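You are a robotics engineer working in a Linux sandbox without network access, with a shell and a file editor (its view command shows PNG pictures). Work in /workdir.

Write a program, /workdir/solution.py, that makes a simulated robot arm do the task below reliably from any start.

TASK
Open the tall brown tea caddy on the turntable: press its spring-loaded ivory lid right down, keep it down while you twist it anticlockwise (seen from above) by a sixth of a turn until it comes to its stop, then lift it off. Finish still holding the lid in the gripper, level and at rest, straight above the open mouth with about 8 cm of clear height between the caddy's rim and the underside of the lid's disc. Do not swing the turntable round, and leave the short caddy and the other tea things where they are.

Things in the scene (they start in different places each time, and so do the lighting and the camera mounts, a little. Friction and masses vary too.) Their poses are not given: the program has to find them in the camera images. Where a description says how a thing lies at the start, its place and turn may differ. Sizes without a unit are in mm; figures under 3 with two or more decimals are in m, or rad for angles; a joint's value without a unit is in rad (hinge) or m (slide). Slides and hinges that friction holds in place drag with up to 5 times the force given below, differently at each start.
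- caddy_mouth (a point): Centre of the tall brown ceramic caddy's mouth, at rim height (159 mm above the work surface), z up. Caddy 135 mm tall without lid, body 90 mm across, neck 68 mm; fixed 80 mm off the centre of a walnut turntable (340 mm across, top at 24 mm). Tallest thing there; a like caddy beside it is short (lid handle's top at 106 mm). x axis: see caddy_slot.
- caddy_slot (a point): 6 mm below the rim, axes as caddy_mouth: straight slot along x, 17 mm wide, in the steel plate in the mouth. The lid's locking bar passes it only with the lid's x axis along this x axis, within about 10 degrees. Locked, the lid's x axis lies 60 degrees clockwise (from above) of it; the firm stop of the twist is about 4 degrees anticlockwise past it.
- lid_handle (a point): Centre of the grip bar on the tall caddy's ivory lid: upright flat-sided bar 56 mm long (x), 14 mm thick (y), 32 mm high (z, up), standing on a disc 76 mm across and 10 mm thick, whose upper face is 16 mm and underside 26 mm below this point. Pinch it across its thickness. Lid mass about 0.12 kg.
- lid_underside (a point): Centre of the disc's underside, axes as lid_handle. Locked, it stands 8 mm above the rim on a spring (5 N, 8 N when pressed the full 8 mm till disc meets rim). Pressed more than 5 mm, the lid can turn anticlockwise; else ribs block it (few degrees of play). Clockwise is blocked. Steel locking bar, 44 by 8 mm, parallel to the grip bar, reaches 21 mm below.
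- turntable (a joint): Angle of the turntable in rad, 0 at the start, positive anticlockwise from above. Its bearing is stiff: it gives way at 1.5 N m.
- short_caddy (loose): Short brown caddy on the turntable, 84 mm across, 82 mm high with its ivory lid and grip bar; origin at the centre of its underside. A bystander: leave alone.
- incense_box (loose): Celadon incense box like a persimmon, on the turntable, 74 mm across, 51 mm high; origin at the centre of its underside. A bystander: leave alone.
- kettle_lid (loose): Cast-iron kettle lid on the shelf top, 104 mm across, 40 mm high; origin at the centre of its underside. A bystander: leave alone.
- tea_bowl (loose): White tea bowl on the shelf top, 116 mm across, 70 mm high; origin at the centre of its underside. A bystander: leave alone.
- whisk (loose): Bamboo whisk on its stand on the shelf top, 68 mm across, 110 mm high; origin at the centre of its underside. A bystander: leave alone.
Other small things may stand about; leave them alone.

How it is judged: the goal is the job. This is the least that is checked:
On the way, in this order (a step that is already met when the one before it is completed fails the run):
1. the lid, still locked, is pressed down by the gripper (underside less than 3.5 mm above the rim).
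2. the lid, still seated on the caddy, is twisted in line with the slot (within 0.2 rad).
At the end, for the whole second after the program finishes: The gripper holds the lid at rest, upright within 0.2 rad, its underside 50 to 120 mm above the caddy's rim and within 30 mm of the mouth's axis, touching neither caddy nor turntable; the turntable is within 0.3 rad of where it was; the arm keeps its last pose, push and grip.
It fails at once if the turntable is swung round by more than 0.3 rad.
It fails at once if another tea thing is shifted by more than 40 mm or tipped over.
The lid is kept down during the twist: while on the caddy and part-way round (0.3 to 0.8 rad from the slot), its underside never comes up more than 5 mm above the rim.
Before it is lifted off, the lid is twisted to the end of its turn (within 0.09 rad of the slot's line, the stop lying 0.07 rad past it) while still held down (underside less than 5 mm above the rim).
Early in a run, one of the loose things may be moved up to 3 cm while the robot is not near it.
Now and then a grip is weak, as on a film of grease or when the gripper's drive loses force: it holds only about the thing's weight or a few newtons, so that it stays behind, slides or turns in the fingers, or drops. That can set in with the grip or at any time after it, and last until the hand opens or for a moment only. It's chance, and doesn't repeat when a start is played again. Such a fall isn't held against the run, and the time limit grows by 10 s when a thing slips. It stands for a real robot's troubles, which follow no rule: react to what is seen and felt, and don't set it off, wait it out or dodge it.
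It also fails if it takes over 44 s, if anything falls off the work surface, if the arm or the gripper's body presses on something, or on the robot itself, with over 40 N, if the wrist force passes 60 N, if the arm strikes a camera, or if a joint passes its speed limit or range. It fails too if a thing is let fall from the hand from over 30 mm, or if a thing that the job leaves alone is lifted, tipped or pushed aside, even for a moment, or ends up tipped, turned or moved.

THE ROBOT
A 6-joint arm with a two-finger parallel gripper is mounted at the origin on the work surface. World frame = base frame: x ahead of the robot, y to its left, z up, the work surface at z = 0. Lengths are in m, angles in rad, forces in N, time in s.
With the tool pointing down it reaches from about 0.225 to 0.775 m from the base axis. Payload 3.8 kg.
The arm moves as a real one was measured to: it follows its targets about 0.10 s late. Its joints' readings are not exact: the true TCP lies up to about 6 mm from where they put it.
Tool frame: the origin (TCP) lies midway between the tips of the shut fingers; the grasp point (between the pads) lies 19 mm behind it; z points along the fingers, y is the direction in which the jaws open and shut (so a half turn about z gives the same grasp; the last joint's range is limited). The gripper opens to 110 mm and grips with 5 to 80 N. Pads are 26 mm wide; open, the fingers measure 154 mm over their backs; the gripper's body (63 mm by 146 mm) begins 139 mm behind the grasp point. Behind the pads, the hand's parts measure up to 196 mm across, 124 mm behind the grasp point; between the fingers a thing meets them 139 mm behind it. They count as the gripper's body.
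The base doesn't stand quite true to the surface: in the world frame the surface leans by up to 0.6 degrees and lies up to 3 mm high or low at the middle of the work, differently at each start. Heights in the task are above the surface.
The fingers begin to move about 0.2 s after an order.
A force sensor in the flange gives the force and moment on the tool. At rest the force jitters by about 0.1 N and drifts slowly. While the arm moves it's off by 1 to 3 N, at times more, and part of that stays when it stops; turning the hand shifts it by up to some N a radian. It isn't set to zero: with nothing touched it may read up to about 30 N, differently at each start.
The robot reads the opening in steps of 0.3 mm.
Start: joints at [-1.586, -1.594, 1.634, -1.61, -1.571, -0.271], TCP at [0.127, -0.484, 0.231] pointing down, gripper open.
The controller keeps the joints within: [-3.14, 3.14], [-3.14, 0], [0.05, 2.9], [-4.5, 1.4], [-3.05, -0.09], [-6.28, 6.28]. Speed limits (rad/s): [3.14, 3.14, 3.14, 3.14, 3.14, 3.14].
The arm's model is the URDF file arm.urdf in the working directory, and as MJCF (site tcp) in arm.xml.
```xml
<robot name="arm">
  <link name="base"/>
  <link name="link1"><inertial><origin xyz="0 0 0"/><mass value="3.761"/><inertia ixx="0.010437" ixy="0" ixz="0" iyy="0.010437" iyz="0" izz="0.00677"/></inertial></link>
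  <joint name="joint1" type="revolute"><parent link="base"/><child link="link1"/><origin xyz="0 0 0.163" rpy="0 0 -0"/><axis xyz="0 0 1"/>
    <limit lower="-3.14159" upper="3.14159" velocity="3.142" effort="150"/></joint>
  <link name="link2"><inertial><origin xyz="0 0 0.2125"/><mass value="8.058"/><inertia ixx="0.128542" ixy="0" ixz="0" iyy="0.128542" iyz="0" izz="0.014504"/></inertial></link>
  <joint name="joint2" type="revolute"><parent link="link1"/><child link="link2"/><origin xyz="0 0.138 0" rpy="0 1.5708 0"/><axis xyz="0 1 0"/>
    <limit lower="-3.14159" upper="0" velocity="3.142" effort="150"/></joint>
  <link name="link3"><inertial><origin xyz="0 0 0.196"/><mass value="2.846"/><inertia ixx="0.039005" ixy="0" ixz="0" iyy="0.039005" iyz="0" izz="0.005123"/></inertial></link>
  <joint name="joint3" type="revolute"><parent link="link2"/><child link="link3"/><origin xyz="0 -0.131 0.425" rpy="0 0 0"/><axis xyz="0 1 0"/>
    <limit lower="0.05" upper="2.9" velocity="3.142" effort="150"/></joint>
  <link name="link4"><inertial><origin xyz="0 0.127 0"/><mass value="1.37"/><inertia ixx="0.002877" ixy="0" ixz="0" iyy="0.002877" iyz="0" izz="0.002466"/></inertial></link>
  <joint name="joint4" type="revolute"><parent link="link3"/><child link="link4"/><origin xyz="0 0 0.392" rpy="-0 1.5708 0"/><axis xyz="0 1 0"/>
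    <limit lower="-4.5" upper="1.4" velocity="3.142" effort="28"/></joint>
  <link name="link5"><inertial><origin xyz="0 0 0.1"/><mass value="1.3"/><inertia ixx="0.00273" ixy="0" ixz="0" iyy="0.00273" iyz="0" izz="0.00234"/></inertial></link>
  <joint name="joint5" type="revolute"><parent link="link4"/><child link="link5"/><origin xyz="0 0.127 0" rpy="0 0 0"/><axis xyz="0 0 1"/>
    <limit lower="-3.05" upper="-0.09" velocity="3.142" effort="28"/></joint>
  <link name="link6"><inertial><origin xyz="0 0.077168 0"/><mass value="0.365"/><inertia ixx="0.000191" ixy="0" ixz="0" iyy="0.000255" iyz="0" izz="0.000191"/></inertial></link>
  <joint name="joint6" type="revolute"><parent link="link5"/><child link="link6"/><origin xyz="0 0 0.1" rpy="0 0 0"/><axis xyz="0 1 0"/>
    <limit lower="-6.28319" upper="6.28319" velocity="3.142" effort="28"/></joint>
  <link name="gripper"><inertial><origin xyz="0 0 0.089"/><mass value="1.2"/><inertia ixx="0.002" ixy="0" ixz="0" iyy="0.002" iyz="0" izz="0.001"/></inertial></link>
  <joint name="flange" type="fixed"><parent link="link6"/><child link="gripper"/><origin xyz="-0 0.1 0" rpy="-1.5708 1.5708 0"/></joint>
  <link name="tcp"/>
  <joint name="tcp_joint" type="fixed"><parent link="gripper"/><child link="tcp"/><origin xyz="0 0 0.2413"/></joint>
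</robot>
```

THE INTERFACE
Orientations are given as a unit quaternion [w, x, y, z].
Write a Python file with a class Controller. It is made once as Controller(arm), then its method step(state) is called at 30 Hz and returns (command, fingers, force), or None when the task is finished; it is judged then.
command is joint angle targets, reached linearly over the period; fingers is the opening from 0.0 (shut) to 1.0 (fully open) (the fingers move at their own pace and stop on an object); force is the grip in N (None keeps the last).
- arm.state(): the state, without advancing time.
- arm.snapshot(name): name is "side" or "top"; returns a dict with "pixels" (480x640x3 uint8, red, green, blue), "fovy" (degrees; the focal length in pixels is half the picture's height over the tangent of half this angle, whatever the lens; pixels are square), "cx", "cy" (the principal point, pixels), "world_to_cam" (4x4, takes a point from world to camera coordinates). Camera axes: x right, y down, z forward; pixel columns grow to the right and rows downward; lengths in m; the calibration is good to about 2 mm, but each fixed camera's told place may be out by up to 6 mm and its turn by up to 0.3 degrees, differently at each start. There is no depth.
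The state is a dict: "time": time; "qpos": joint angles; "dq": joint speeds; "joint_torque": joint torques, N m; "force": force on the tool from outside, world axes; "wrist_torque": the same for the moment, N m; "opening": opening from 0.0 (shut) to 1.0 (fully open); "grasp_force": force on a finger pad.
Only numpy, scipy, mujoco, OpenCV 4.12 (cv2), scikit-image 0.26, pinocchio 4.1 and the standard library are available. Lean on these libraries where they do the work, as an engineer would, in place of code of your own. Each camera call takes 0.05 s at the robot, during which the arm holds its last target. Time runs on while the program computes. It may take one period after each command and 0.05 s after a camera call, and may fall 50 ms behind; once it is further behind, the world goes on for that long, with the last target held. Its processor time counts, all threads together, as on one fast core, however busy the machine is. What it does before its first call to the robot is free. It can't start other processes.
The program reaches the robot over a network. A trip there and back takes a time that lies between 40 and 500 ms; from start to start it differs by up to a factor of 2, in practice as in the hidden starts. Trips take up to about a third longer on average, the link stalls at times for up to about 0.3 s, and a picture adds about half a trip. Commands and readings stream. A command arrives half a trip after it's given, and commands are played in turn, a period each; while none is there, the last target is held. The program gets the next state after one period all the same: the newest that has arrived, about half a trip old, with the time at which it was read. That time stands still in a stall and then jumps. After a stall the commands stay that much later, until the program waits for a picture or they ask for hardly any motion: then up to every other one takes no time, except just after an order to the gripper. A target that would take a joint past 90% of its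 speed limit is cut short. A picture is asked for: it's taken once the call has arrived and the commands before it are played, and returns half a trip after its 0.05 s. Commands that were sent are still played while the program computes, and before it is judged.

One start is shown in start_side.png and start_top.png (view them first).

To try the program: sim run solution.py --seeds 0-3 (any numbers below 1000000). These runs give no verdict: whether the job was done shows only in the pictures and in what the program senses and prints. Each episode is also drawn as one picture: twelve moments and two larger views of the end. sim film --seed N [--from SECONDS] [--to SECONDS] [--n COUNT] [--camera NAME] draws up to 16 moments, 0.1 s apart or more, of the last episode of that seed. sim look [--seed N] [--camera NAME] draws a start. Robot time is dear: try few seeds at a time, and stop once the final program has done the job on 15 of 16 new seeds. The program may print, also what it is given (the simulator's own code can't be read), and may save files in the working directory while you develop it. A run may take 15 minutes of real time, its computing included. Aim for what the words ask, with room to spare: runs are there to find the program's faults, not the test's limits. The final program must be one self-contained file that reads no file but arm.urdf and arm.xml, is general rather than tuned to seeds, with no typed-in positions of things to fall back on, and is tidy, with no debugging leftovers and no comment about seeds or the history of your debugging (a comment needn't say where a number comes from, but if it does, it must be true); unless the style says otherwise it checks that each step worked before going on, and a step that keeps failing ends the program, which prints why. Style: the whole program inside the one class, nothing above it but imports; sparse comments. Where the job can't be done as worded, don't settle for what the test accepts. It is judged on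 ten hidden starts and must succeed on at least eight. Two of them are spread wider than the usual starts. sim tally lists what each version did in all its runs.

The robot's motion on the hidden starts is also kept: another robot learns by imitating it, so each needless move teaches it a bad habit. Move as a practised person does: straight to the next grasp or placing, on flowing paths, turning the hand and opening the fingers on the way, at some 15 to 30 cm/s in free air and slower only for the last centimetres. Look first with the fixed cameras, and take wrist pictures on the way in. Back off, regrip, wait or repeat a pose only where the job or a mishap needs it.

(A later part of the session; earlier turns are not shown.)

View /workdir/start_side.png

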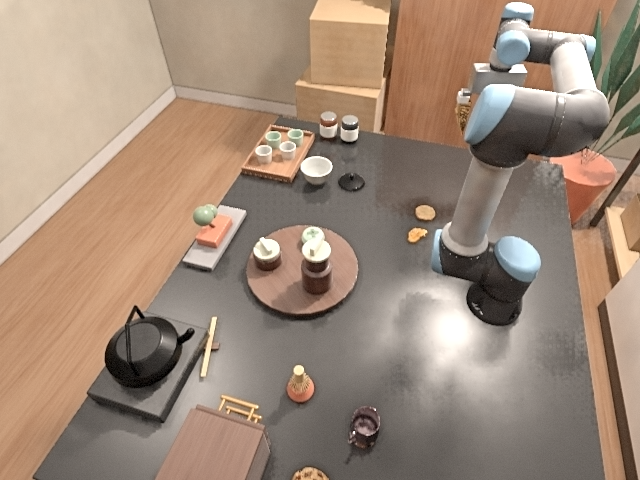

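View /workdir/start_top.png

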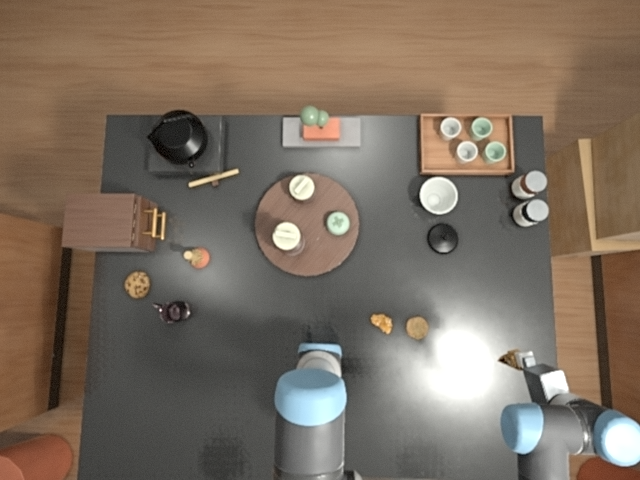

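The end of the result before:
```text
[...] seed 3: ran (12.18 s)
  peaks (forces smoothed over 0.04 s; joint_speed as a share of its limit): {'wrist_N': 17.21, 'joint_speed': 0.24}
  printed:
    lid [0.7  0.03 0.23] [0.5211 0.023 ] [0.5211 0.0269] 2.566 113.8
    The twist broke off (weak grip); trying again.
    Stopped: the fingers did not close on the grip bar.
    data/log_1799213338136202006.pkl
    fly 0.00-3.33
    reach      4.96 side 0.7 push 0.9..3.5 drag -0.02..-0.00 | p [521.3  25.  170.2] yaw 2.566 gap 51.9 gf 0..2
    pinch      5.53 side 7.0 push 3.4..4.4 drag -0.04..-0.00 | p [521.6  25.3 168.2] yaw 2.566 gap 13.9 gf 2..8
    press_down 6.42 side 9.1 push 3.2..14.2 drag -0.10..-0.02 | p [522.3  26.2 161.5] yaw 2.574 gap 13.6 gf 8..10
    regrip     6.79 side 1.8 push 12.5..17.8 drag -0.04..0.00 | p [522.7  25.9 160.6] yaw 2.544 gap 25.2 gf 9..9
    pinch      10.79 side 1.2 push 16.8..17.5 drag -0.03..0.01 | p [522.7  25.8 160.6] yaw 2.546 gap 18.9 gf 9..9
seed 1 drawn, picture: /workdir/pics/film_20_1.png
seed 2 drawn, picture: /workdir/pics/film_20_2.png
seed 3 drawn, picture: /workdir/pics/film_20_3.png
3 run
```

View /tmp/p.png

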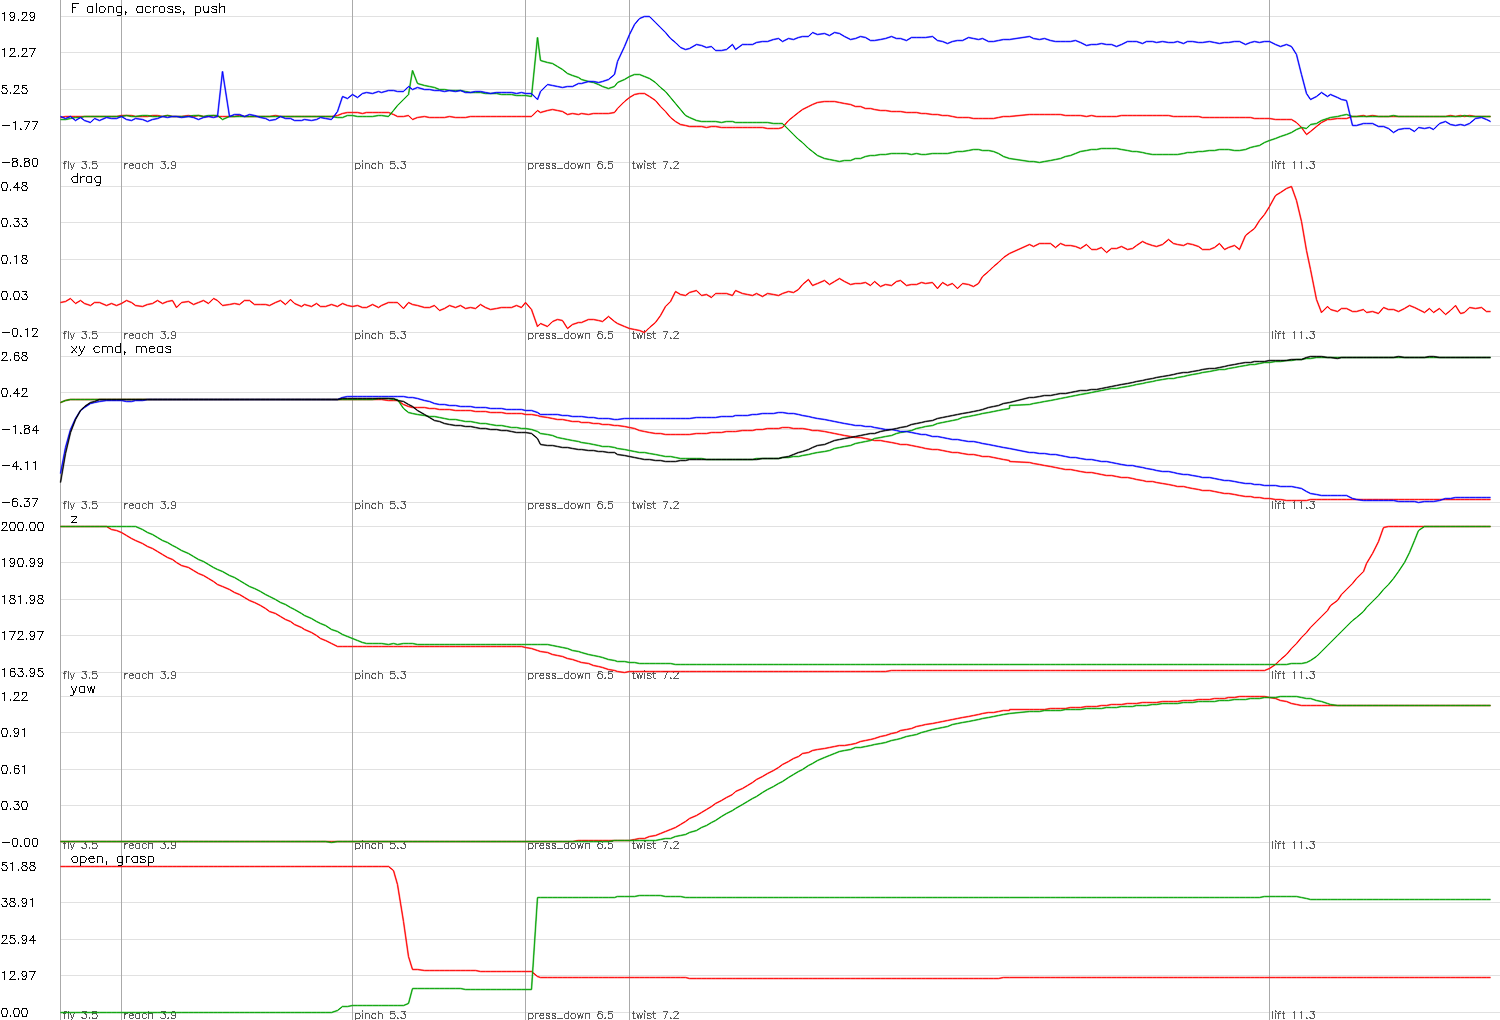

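```bash
cd /workdir; cat > t6.py <<'E'
import pickle,glob,numpy as np,mujoco,solution
np.set_printoptions(suppress=True,precision=3,linewidth=200)
class A:
    def state(s): return pickle.load(open(sorted(glob.glob('data/cap*'))[0],'rb'))['s0']
c=solution.Controller(A())
for f in sorted(glob.glob('data/log*'))[1:]:
    L=pickle.load(open(f,'rb')); print(f, L[-1]['p'])
    for l in L[::4]:
        if l['ph'] in('fly','reach'): continue
        c.joints=l['qpos'].copy(); c.pos=l['cp']; c.yaw=l['cy']; q=c.solve_joints(); J=np.zeros((6,6)); mujoco.mj_jacSite(c.model,c.data,J[:3],J[3:],0)
        F=c.turn_matrix(l['y'])@l['load'][:3]
        if l['time']<8.6 or l['ph']=='lift':print('%.2f %-10s'%(l['time'],l['ph']),l['load'].round(2),(l['p']-l['cp'])*1e3,'dq',(l['qpos']-q)[:5]*1e3,'tau',(J[:3].T@F)[:5].round(1),'%.1f %.1f'%(l['opening']*110,l['grasp_force']))
E
python t6.py
```

```text
data/log_1799213336249487616.pkl [ 0.441 -0.099  0.245]
4.35 pinch      [ 1.33  0.1   4.83 -0.02] [ 0.124 -0.095  1.919] dq [ 0.011 -0.975 -3.986  4.342 -0.072] tau [ 0.  -2.1 -1.8 -0.  -0.1] 51.9 2.3
4.48 pinch      [ 1.41  0.11  4.93 -0.02] [ 0.163 -0.107  0.431] dq [ 0.031 -0.217 -0.765  0.338 -0.072] tau [ 0.  -2.1 -1.8 -0.  -0.1] 51.9 2.5
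4.61 pinch      [ 1.41  0.08  4.74 -0.01] [ 0.21  -0.13   0.329] dq [ 0.039 -0.145 -0.528 -0.103 -0.072] tau [ 0.  -2.  -1.7 -0.  -0.1] 51.9 2.5
4.74 press_down [-0.06  0.18  4.97 -0.  ] [ 0.286 -0.204  0.736] dq [ 0.007 -0.452 -1.204  0.425 -0.108] tau [-0.1 -2.1 -2.4 -0.5 -0.1] 14.1 3.1
4.88 press_down [ 0.1   0.16  5.14 -0.02] [ 0.287 -0.183  1.977] dq [-0.006 -1.105 -3.853  3.667 -0.036] tau [-0.1 -2.2 -2.5 -0.5 -0.1] 11.8 41.0
5.02 press_down [ 0.21  0.21  5.87 -0.  ] [ 0.286 -0.177  2.245] dq [ 0.014 -1.242 -4.439  4.401 -0.048] tau [-0.1 -2.5 -2.8 -0.5 -0.1] 11.8 41.0
5.15 press_down [0.55 0.24 6.73 0.  ] [ 0.298 -0.192  2.284] dq [ 0.018 -1.253 -4.526  4.475 -0.072] tau [-0.1 -2.9 -3.1 -0.5 -0.1] 11.8 41.1
5.28 press_down [0.81 0.19 6.92 0.01] [ 0.312 -0.196  2.383] dq [ 0.026 -1.292 -4.752  4.728 -0.072] tau [-0.  -3.  -3.  -0.4 -0.1] 11.8 41.1
5.42 press_down [ 0.61 -0.3   9.92 -0.  ] [ 0.341 -0.209  2.343] dq [ 0.023 -1.302 -4.614  4.492 -0.06 ] tau [ 0.2 -4.3 -4.5 -0.8  0.1] 11.8 41.3
5.55 twist      [ 6.59 -1.02 27.28  0.  ] [ 0.945 -0.514  2.068] dq [ 0.093 -1.224 -3.387  0.979 -0.036] tau [  0.8 -11.7 -10.4  -0.5  -0.1] 11.8 43.1
5.67 twist      [ 4.8  -0.7  28.47  0.09] [ 1.357 -0.728  1.704] dq [ 0.152 -1.023 -2.227 -1.834 -0.048] tau [  0.6 -12.2 -11.7  -1.2  -0.1] 11.8 43.6
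5.82 twist      [-0.86  0.34 22.15  0.08] [ 1.389 -0.805  1.595] dq [ 0.025 -1.326 -1.522 -2.847 -0.036] tau [ -0.2  -9.5 -11.1  -2.5  -0. ] 11.8 43.0
5.95 twist      [-0.56  0.29 20.39  0.07] [ 1.18  -0.713  1.508] dq [-0.034 -1.516 -1.248 -2.499 -0.036] tau [ -0.1  -8.7 -10.1  -2.3  -0. ] 11.8 42.7
6.08 twist      [-0.47  0.   20.05  0.08] [ 1.083 -0.64   1.408] dq [-0.048 -1.418 -1.189 -2.211  0.024] tau [ 0.  -8.6 -9.9 -2.2  0.1] 11.8 42.7
6.21 twist      [-0.72 -0.32 18.88  0.05] [ 1.034 -0.595  1.337] dq [-0.071 -1.331 -1.151 -2.059  0.095] tau [ 0.2 -8.1 -9.3 -2.1  0.2] 11.8 42.6
6.35 twist      [-1.08 -0.6  16.7   0.08] [ 0.993 -0.544  1.298] dq [-0.111 -1.285 -1.151 -1.866  0.215] tau [ 0.4 -7.2 -8.3 -1.9  0.4] 11.8 42.6
6.47 twist      [-1.47 -0.72 16.    0.06] [ 0.97  -0.52   1.273] dq [-0.157 -1.262 -1.14  -1.767  0.299] tau [ 0.5 -6.9 -8.  -1.8  0.5] 12.1 42.6
6.62 twist      [-1.79 -0.74 15.99  0.08] [ 0.956 -0.519  1.248] dq [-0.219 -1.226 -1.131 -1.716  0.359] tau [ 0.7 -6.9 -8.1 -1.9  0.6] 12.1 42.6
6.75 twist      [-1.94 -0.61 16.47  0.09] [ 0.962 -0.53   1.246] dq [-0.263 -1.202 -1.15  -1.709  0.394] tau [ 0.7 -7.1 -8.3 -1.9  0.6] 12.1 42.6
6.88 twist      [-2.05 -0.6  16.2   0.08] [ 0.959 -0.527  1.243] dq [-0.288 -1.183 -1.172 -1.658  0.43 ] tau [ 0.8 -6.9 -8.1 -1.8  0.7] 12.1 42.6
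7.01 twist      [-2.11 -0.49 16.05  0.09] [ 0.965 -0.518  1.233] dq [-0.284 -1.154 -1.177 -1.657  0.454] tau [ 0.8 -6.9 -8.  -1.8  0.7] 12.1 42.5
7.15 twist      [-2.1  -0.42 16.19  0.1 ] [ 0.954 -0.494  1.224] dq [-0.249 -1.162 -1.154 -1.636  0.453] tau [ 0.8 -6.9 -8.  -1.8  0.7] 12.1 42.5
7.28 twist      [-2.33  1.02 15.27  0.15] [ 0.941 -0.49   1.233] dq [-0.236 -1.206 -1.139 -1.62   0.429] tau [ 0.6 -6.6 -8.1 -2.1  0.6] 12.1 42.5
7.42 twist      [-2.19  5.74 14.66  0.26] [ 1.08  -0.693  1.392] dq [-0.255 -1.554 -0.982 -2.461  0.141] tau [-0.6 -6.3 -9.7 -3.6  0.1] 12.1 42.3
7.55 twist      [-1.89  7.95 14.14  0.31] [ 1.093 -0.754  1.49 ] dq [-0.22  -1.939 -0.754 -2.88  -0.039] tau [ -1.2  -6.1 -10.3  -4.2  -0.1] 12.1 42.2
7.68 twist      [-1.32  6.81 14.93  0.28] [ 1.022 -0.715  1.485] dq [-0.176 -2.034 -0.686 -2.744 -0.099] tau [ -1.1  -6.4 -10.1  -3.9  -0.2] 12.1 42.3
7.82 twist      [-0.63  5.53 15.9   0.26] [ 0.986 -0.697  1.44 ] dq [-0.133 -1.871 -0.783 -2.522 -0.159] tau [ -1.1  -6.8 -10.   -3.5  -0.3] 12.1 42.3
7.95 twist      [-0.54  5.46 15.23  0.25] [ 0.99  -0.706  1.412] dq [-0.128 -1.741 -0.851 -2.465 -0.183] tau [-1.1 -6.5 -9.6 -3.4 -0.3] 12.1 42.3
8.08 twist      [-0.5   6.3  14.71  0.26] [ 0.996 -0.723  1.414] dq [-0.136 -1.76  -0.824 -2.533 -0.207] tau [-1.3 -6.3 -9.7 -3.6 -0.3] 12.1 42.3
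8.22 twist      [-0.52  6.55 13.7   0.27] [ 0.988 -0.713  1.424] dq [-0.115 -1.815 -0.792 -2.546 -0.219] tau [-1.3 -5.9 -9.4 -3.6 -0.3] 12.1 42.3
8.34 twist      [-0.38  5.2  14.64  0.34] [ 0.942 -0.667  1.402] dq [-0.104 -1.814 -0.783 -2.375 -0.183] tau [-1.  -6.3 -9.3 -3.2 -0.3] 12.1 42.4
8.48 lift       [-0.16  3.26 15.15  0.42] [ 0.912 -0.634 -1.301] dq [-0.102 -0.307  4.858 -9.164 -0.147] tau [-0.7 -6.5 -8.7 -2.6 -0.2] 12.1 42.7
8.62 lift       [-0.88  4.95  4.32  0.16] [ 0.522 -0.355 -5.868] dq [ -0.069   2.005  14.264 -19.13   -0.051] tau [-0.8 -1.8 -4.2 -2.1 -0.1] 12.1 41.6
8.75 lift       [-0.14  0.31  4.41  0.05] [ 0.241 -0.16  -6.837] dq [ -0.012   2.486  15.971 -19.95   -0.039] tau [-0.  -1.9 -2.3 -0.6  0. ] 11.8 41.1
8.88 lift       [-0.06 -0.29 -1.43  0.06] [ 0.128 -0.077 -7.112] dq [ -0.014   2.654  16.288 -19.619   0.009] tau [0.1 0.6 0.8 0.2 0. ] 11.8 40.8
9.02 lift       [ 0.09  0.73 -2.09  0.08] [-0.013 -0.022 -7.711] dq [  0.      2.769  17.53  -20.328  -0.075] tau [-0.2  0.9  0.8 -0.  -0.1] 11.8 40.8
9.14 lift       [ 0.08  0.41 -1.17  0.05] [ -0.042   0.008 -13.806] dq [  0.007   4.262  31.846 -35.993  -0.051] tau [-0.1  0.5  0.4 -0.  -0.1] 11.8 40.8
9.28 lift       [-0.   -0.17 -2.14  0.07] [ -0.144   0.079 -23.653] dq [ -0.005   5.429  55.819 -60.557  -0.003] tau [0.  0.9 1.1 0.3 0. ] 11.8 40.8
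9.42 lift       [ 0.01 -0.19 -2.18  0.06] [ -0.1     0.054 -24.374] dq [ -0.005   3.201  59.364 -61.826  -0.003] tau [0.  0.9 1.1 0.3 0. ] 11.8 40.8
9.55 lift       [-0.03 -0.13 -0.32  0.05] [  0.096  -0.053 -15.41 ] dq [  0.007   0.661  38.793 -39.591  -0.003] tau [0.  0.1 0.2 0.1 0. ] 11.8 40.8
9.68 lift       [-0.   -0.13 -0.46  0.06] [ 0.111 -0.062 -4.458] dq [  0.007  -0.057  11.524 -11.868  -0.003] tau [0.  0.2 0.3 0.1 0. ] 11.8 40.8
data/log_1799213338136202006.pkl [0.523 0.026 0.161]
5.03 pinch      [ 0.82  0.08  3.48 -0.02] [ 0.174 -0.018  1.32 ] dq [ 0.014 -0.734 -2.483  2.523  0.036] tau [ 0.2 -1.8 -1.4 -0.1  0.1] 51.9 2.1
5.16 pinch      [ 0.79  0.21  4.24 -0.01] [ 0.2  -0.03  0.39] dq [ 0.001 -0.27  -0.538  0.067  0.036] tau [ 0.2 -2.1 -1.7 -0.1  0. ] 51.9 2.2
5.29 pinch      [ 0.02 -0.92  4.19 -0.01] [0.283 0.004 0.384] dq [ 0.012 -0.306 -0.408 -0.315  0.168] tau [ 0.4 -2.1 -2.2 -0.5  0.3] 45.3 2.3
5.42 pinch      [-0.57 -4.44  4.19 -0.04] [0.409 0.13  0.478] dq [-0.122 -0.589 -0.21  -0.795  0.804] tau [ 1.7 -2.1 -2.9 -1.1  1.3] 13.9 7.7
5.56 press_down [-0.6  -3.97  3.98 -0.03] [0.343 0.093 0.814] dq [-0.205 -0.908 -0.748  0.062  0.78 ] tau [ 1.5 -2.  -2.8 -1.1  1.2] 13.9 7.7
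5.69 press_down [ 0.2  -6.13  5.28 -0.06] [0.414 0.215 2.076] dq [-0.288 -1.613 -3.233  3.024  1.296] tau [ 2.7 -2.7 -3.4 -1.2  2. ] 12.1 40.9
5.83 press_down [ 0.41 -4.86  5.58 -0.04] [0.397 0.139 2.399] dq [-0.288 -1.784 -3.895  3.857  1.068] tau [ 2.2 -2.8 -3.3 -1.   1.6] 12.1 40.9
5.96 press_down [ 0.59 -3.74  5.85 -0.04] [0.398 0.1   2.415] dq [-0.225 -1.708 -4.041  4.012  0.864] tau [ 1.8 -3.  -3.2 -0.8  1.3] 12.1 41.0
6.08 press_down [ 0.69 -2.97  6.1  -0.03] [0.404 0.056 2.5  ] dq [-0.195 -1.705 -4.276  4.267  0.696] tau [ 1.5 -3.1 -3.1 -0.7  1. ] 12.1 41.0
6.22 press_down [ 1.16 -3.11  8.68 -0.03] [0.424 0.02  2.5  ] dq [-0.167 -1.669 -4.31   4.242  0.564] tau [ 1.7 -4.4 -4.2 -0.9  1.1] 12.1 41.1
6.36 press_down [ 0.12 -2.61  8.76 -0.03] [ 0.562 -0.017  2.324] dq [-0.134 -1.618 -3.777  3.166  0.492] tau [ 1.1 -4.4 -4.6 -1.2  0.8] 13.6 11.6
6.49 regrip     [ 0.93 -1.17 13.87 -0.02] [ 0.736 -0.046  2.124] dq [-0.036 -1.614 -3.072  1.736  0.372] tau [ 0.8 -7.  -6.5 -1.2  0.5] 13.9 10.4
6.62 regrip     [ 0.61 -0.11 17.78 -0.03] [ 0.947 -0.139  1.56 ] dq [ 0.048 -1.41  -1.584 -0.82   0.108] tau [ 0.2 -9.  -8.3 -1.6  0.1] 14.1 10.6
6.76 regrip     [ 0.14  0.69 17.38 -0.01] [ 1.029 -0.215  1.533] dq [ 0.024 -1.446 -1.38  -1.348 -0.024] tau [-0.2 -8.8 -8.2 -1.6 -0.2] 20.7 8.6
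6.89 pinch      [ 0.14  0.38 17.15 -0.  ] [ 1.042 -0.255  1.53 ] dq [ 0.017 -1.405 -1.411 -1.369 -0.12 ] tau [-0.1 -8.7 -8.2 -1.6 -0.1] 28.7 8.6
7.03 pinch      [ 0.06  0.45 17.09 -0.02] [ 1.057 -0.244  1.539] dq [ 0.011 -1.409 -1.421 -1.392 -0.072] tau [-0.2 -8.6 -8.1 -1.6 -0.1] 27.7 8.6
7.16 pinch      [-0.05  0.13 17.35 -0.  ] [ 1.064 -0.233  1.537] dq [ 0.003 -1.42  -1.399 -1.427 -0.024] tau [-0.1 -8.8 -8.4 -1.7 -0. ] 19.1 8.6
7.29 pinch      [-0.05  0.13 17.06  0.  ] [ 1.055 -0.234  1.538] dq [ 0.006 -1.439 -1.381 -1.426 -0.036] tau [-0.1 -8.6 -8.2 -1.7 -0. ] 18.9 8.5
7.42 pinch      [-0.08  0.19 17.36 -0.  ] [ 1.061 -0.233  1.545] dq [ 0.01  -1.446 -1.385 -1.438 -0.036] tau [-0.1 -8.8 -8.4 -1.7 -0.1] 18.9 8.5
7.55 pinch      [-0.09  0.19 17.02 -0.01] [ 1.063 -0.233  1.545] dq [ 0.012 -1.442 -1.39  -1.438 -0.036] tau [-0.1 -8.6 -8.2 -1.7 -0.1] 18.9 8.5
7.69 pinch      [-0.1   0.18 17.02 -0.01] [ 1.065 -0.233  1.54 ] dq [ 0.003 -1.437 -1.383 -1.45  -0.024] tau [-0.1 -8.6 -8.2 -1.7 -0.1] 18.9 8.5
7.83 pinch      [-0.14  0.15 17.28 -0.  ] [ 1.065 -0.235  1.546] dq [ 0.007 -1.447 -1.385 -1.45  -0.036] tau [-0.1 -8.7 -8.4 -1.8 -0.1] 18.9 8.5
7.96 pinch      [-0.15  0.15 17.12 -0.  ] [ 1.06  -0.229  1.541] dq [ 0.01  -1.448 -1.372 -1.45  -0.024] tau [-0.1 -8.6 -8.3 -1.7 -0.1] 18.9 8.5
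8.09 pinch      [-0.09  0.13 17.28  0.01] [ 1.059 -0.228  1.541] dq [ 0.011 -1.45  -1.37  -1.45  -0.024] tau [-0.1 -8.7 -8.3 -1.7 -0.1] 18.9 8.5
8.22 pinch      [-0.11  0.07 17.1  -0.01] [ 1.063 -0.231  1.54 ] dq [ 0.008 -1.441 -1.379 -1.45  -0.024] tau [-0.1 -8.6 -8.3 -1.7 -0. ] 18.9 8.5
8.36 pinch      [-0.06  0.13 17.12  0.  ] [ 1.06  -0.227  1.545] dq [ 0.005 -1.453 -1.379 -1.438 -0.012] tau [-0.1 -8.6 -8.3 -1.7 -0. ] 18.9 8.5
8.49 pinch      [-0.    0.09 16.96  0.  ] [ 1.061 -0.223  1.545] dq [ 0.013 -1.45  -1.382 -1.438 -0.012] tau [-0.  -8.6 -8.2 -1.7 -0. ] 18.9 8.5
data/log_1799213338609997545.pkl [0.652 0.11  0.245]
5.42 pinch      [ 0.55 -0.09  4.35 -0.02] [0.177 0.017 0.896] dq [ 0.012 -0.483 -1.401  1.045  0.048] tau [ 0.3 -2.8 -1.9 -0.3  0.1] 51.9 2.3
5.54 pinch      [ 0.72  0.06  4.6  -0.01] [0.231 0.013 0.54 ] dq [ 0.009 -0.412 -0.536 -0.082  0.048] tau [ 0.2 -3.  -2.  -0.2  0.1] 51.9 2.4
5.68 pinch      [-0.01  3.18  4.83 -0.02] [0.522 0.412 0.536] dq [ 0.864  0.488 -1.788  0.21  -0.384] tau [-1.7 -3.2 -1.9 -0.1 -1. ] 32.2 2.5
5.82 pinch      [-0.12  5.98  5.07 -0.02] [0.49 0.04 0.52] dq [ 0.746  0.626 -2.009  0.557 -1.248] tau [-3.3 -3.3 -1.6  0.3 -1.9] 14.9 8.4
5.95 pinch      [-0.15  5.1   4.75 -0.02] [ 0.275 -0.296  0.505] dq [ 0.117 -0.074 -0.976  0.213 -1.056] tau [-2.8 -3.1 -1.6  0.2 -1.6] 14.6 8.2
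6.08 pinch      [-0.18  4.76  4.56 -0.02] [ 0.257 -0.312  0.502] dq [ 0.047 -0.167 -0.826  0.12  -0.972] tau [-2.7 -3.  -1.6  0.1 -1.5] 14.6 8.2
6.22 pinch      [-0.1   4.42  4.62 -0.02] [ 0.248 -0.295  0.5  ] dq [ 0.042 -0.191 -0.787  0.105 -0.912] tau [-2.4 -3.  -1.6  0.1 -1.4] 14.4 8.1
6.35 pinch      [-0.13  4.16  4.61 -0.02] [ 0.248 -0.28   0.5  ] dq [ 0.034 -0.206 -0.764  0.084 -0.852] tau [-2.3 -3.  -1.7  0.1 -1.3] 14.4 8.1
6.47 press_down [-0.11  3.99  4.4   0.  ] [ 0.253 -0.254  0.827] dq [ 0.048 -0.291 -1.482  0.875 -0.804] tau [-2.2 -2.9 -1.6  0.1 -1.3] 14.4 8.0
6.62 press_down [ 1.16 10.39  6.11 -0.09] [ 0.166 -0.683  1.973] dq [ 0.032 -0.325 -4.522  4.525 -2.04 ] tau [-5.2 -4.  -1.   1.2 -3.1] 12.3 40.8
6.75 press_down [ 0.43  8.29  5.78 -0.1 ] [ 0.287 -0.514  2.316] dq [ 0.124 -0.402 -5.21   4.954 -1.704] tau [-4.4 -3.8 -1.4  0.7 -2.5] 12.3 40.8
6.88 press_down [ 0.43  6.64  6.6  -0.07] [ 0.328 -0.412  2.382] dq [ 0.101 -0.596 -5.03   4.668 -1.356] tau [-3.5 -4.3 -2.1  0.4 -2. ] 12.3 40.8
7.02 press_down [ 0.5   5.35  7.1  -0.06] [ 0.358 -0.332  2.439] dq [ 0.088 -0.763 -4.882  4.447 -1.092] tau [-2.7 -4.6 -2.5  0.2 -1.6] 12.3 40.8
7.15 twist      [ 3.53  7.6  15.73 -0.1 ] [ 0.557 -0.392  2.36 ] dq [ 0.072 -0.964 -4.168  3.058 -1.212] tau [ -2.8 -10.2  -5.3   0.5  -1.9] 12.1 41.1
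7.28 twist      [ 3.88  7.21 19.26 -0.1 ] [ 0.875 -0.376  1.963] dq [ 0.1   -1.05  -2.707  0.447 -1.176] tau [ -2.5 -12.5  -6.9   0.2  -1.8] 12.1 41.3
7.42 twist      [-0.19  3.65 15.    0.01] [ 1.01  -0.284  1.831] dq [ 0.082 -1.203 -1.988 -0.755 -0.852] tau [-2.1 -9.8 -6.9 -1.1 -1.2] 12.1 41.1
7.54 twist      [-1.98 -0.29 13.01  0.04] [ 0.989 -0.074  1.754] dq [ 0.063 -1.487 -1.311 -1.435 -0.204] tau [-0.5 -8.5 -7.1 -2.  -0.1] 11.8 40.8
7.68 twist      [-2.02 -1.1  13.46  0.03] [ 0.946 -0.003  1.744] dq [ 0.012 -1.688 -0.977 -1.663  0.096] tau [ 0.1 -8.7 -7.5 -2.1  0.2] 11.8 40.8
7.82 twist      [-2.11 -1.07 13.89  0.03] [ 0.939 -0.009  1.774] dq [-0.029 -1.774 -0.917 -1.697  0.156] tau [ 0.2 -9.  -7.7 -2.2  0.3] 11.8 40.8
7.95 twist      [-2.22 -1.26 13.84  0.03] [ 0.952 -0.005  1.802] dq [-0.059 -1.827 -0.89  -1.755  0.228] tau [ 0.5 -9.  -7.7 -2.2  0.4] 11.8 40.7
8.08 twist      [-2.3  -1.3  14.71  0.04] [0.963 0.007 1.809] dq [-0.078 -1.856 -0.852 -1.823  0.3  ] tau [ 0.6 -9.6 -8.1 -2.2  0.5] 11.8 40.7
8.22 twist      [-0.04 -3.47 14.73  0.05] [0.875 0.126 1.764] dq [-0.066 -1.78  -0.938 -1.453  0.612] tau [ 2.3 -9.6 -7.  -1.3  1.2] 11.8 40.7
8.34 twist      [ 2.24 -6.78 16.03  0.07] [0.781 0.353 1.709] dq [-0.026 -1.497 -1.362 -0.675  1.188] tau [  4.4 -10.4  -6.3  -0.3   2.1] 11.8 40.7
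8.48 twist      [ 2.75 -8.56 16.05  0.09] [0.728 0.484 1.667] dq [-0.013 -1.278 -1.676 -0.149  1.536] tau [  5.4 -10.4  -5.7   0.2   2.5] 11.8 40.7
11.42 lift       [-0.69 -3.59 13.77  0.47] [ 0.842  0.025 -2.445] dq [ -0.273   0.115   6.966 -10.327   0.683] tau [ 2.2 -8.9 -5.9 -0.7  1. ] 12.1 41.0
11.55 lift       [-3.53 -2.27  4.31  0.21] [ 0.556  0.076 -7.312] dq [ -0.237   1.474  17.33  -21.186   0.731] tau [ 2.5 -2.8 -2.5 -0.7  1.4] 12.1 40.3
11.68 lift       [-0.69 -0.35  3.88 -0.01] [ 0.287 -0.008 -8.659] dq [ -0.147   1.743  20.148 -23.348   0.287] tau [ 0.4 -2.5 -2.  -0.5  0.2] 12.1 40.0
11.81 lift       [-0.43  0.28  2.95 -0.02] [ 0.226 -0.044 -9.188] dq [ -0.079   1.709  21.448 -24.327   0.047] tau [-0.  -1.9 -1.6 -0.5  0. ] 12.1 40.1
11.94 lift       [-0.01  0.03 -1.46 -0.04] [ -0.069   0.002 -10.801] dq [ -0.007   2.158  24.563 -26.487   0.011] tau [-0.   0.9  0.7  0.1 -0. ] 12.1 40.1
12.08 lift       [ 0.04  0.02 -2.31 -0.03] [ -0.06    0.01  -17.845] dq [  0.006   2.651  41.819 -44.164   0.011] tau [-0.   1.5  1.1  0.2 -0. ] 12.1 40.1
12.22 lift       [ 0.03  0.02 -2.27 -0.01] [ -0.155   0.006 -29.182] dq [ -0.005   1.991  71.495 -72.688   0.011] tau [-0.   1.5  1.1  0.2 -0. ] 12.1 40.1
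12.35 lift       [ 0.01  0.   -2.09 -0.02] [ -0.128   0.013 -30.056] dq [  0.007  -0.676  77.418 -75.848   0.011] tau [-0.   1.4  1.   0.2 -0. ] 12.1 40.1
12.48 lift       [ 0.06  0.04 -1.51 -0.03] [  0.079   0.005 -18.941] dq [  0.007  -2.136  51.36  -49.194   0.011] tau [-0.   1.   0.7  0.2 -0. ] 12.1 40.1
12.61 lift       [ 0.08 -0.   -1.43 -0.02] [ 0.118  0.004 -6.434] dq [  0.007  -1.126  18.119 -17.371   0.011] tau [-0.   0.9  0.7  0.2 -0. ] 12.1 40.1
12.74 lift       [ 0.04 -0.04 -1.09 -0.03] [ 0.11   0.004 -0.572] dq [ 0.007 -0.262  1.955 -2.179  0.011] tau [0.  0.7 0.6 0.1 0. ] 12.1 40.1
```

```bash
cd /workdir; cat > t7.py <<'E'
import pickle,glob,numpy as np,cv2,solution
np.set_printoptions(suppress=True,precision=3,linewidth=200)
class A:
    def state(s): return pickle.load(open(sorted(glob.glob('data/cap*'))[0],'rb'))['s0']
c=solution.Controller(A()); T=[]
for f in sorted(glob.glob('data/end*')):
    shot,xy,h=pickle.load(open(f,'rb')); g=np.arange(-.12,.12,.002)
    z=.159+.005+h; m=c.disc_map(shot,xy[0]+g,xy[1]+g,z); j,i=np.unravel_index(m.argmax(),m.shape); print(m.max(),g[i],g[j])
    g2=np.arange(-.12,.12,.0005); im=c.sample(shot,np.dstack([*np.meshgrid(xy[0]-g2,xy[1]+g2),np.full((480,480),z)]))[...,::-1]
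    T.append(np.hstack([im,np.dstack([cv2.resize(m[:,::-1]*350,(480,480))]*3)]).clip(0,255))
cv2.imwrite('/tmp/e.png',np.vstack(T))
for f in sorted(glob.glob('data/cap*')):
    d=pickle.load(open(f,'rb')); c.arm.snapshot=lambda n:d[n]; a,b,bar=c.find_lid(); print('    side',c.bar_direction(d['side'],np.r_[b,.177]))
E
python t7.py
```

View /tmp/e.png

```text
0.6855170726776123 0.002000000000000113 0.008000000000000118
0.5462799072265625 -0.005999999999999894 0.004000000000000115
lid [0.7  0.03 0.23] [0.521 0.023] [0.521 0.027] 2.566 113.8
    side (np.float64(2.6179938779914944), np.float64(2.1675504678726045))
lid [-0.14  0.76  0.12] [0.663 0.072] [0.652 0.076] 2.269 56.9
    side (np.float64(3.1066860685499065), np.float64(4.384285294952021))
lid [-0.26  0.72 -0.11] [0.658 0.104] [0.658 0.111] 2.688 10.1
    side (np.float64(0.06981317007977318), np.float64(1.5763126541664367))
lid [ 0.76 -0.08  0.3 ] [ 0.439 -0.095] [ 0.439 -0.103] 2.793 64.6
    side (np.float64(2.827433388230814), np.float64(23.316168128414816))
lid [-0.05  0.74  0.44] [0.554 0.047] [0.554 0.051] 0.75 27.8
    side (np.float64(0.7155849933176751), np.float64(45.371970821728794))
lid [0.03 0.74 0.38] [0.635 0.059] [0.64  0.061] 0.367 145.4
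    side (np.float64(0.3665191429188092), np.float64(17.865543271891543))
lid [-0.03  0.75 -0.06] [ 0.656 -0.027] [ 0.658 -0.023] 2.635 62.3
    side (np.float64(2.670353755551324), np.float64(1.6679698880995175))
lid [-0.12  0.77  0.03] [0.507 0.041] [0.51  0.042] 1.344 17.8
    side (np.float64(1.3264502315156905), np.float64(3.4393548356385746))
lid [-0.09  0.74  0.05] [ 0.487 -0.046] [ 0.483 -0.053] 0.733 61.8
    side (np.float64(0.6632251157578453), np.float64(42.561635551727676))
lid [ 0.72 -0.18  0.28] [0.523 0.004] [0.515 0.018] 0.663 99.7
    side (np.float64(0.6457718232379019), np.float64(231.33421838254853))
lid [0.06 0.76 0.12] [ 0.667 -0.055] [ 0.679 -0.055] 2.304 134.3
    side (np.float64(2.356194490192345), np.float64(3.6455932249300242))
lid [-0.14  0.7   0.19] [ 0.586 -0.062] [ 0.584 -0.052] 3.072 67.8
    side (np.float64(3.07177948351002), np.float64(23.251019449742504))
lid [-0.25  0.7  -0.33] [0.522 0.05 ] [0.523 0.049] 0.07 67.8
    side (np.float64(0.10471975511965978), np.float64(7.4754141848333076))
lid [-0.19  0.81  0.25] [0.483 0.189] [0.475 0.185] 0.593 29.1
    side (np.float64(0.4886921905584123), np.float64(11.8625605627141))
lid [-0.2   0.78  0.09] [ 0.556 -0.   ] [ 0.562 -0.007] 1.204 22.5
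    side (np.float64(1.1344640137963142), np.float64(2.414984221941059))
lid [ 0.71 -0.12 -0.19] [0.598 0.035] [0.593 0.038] 2.409 60.8
    side (np.float64(2.426007660272118), np.float64(1.993304595975648))
[ WARN:0@0.532] global loadsave.cpp:1063 imwrite_ Unsupported depth image for selected encoder is fallbacked to CV_8U.
```

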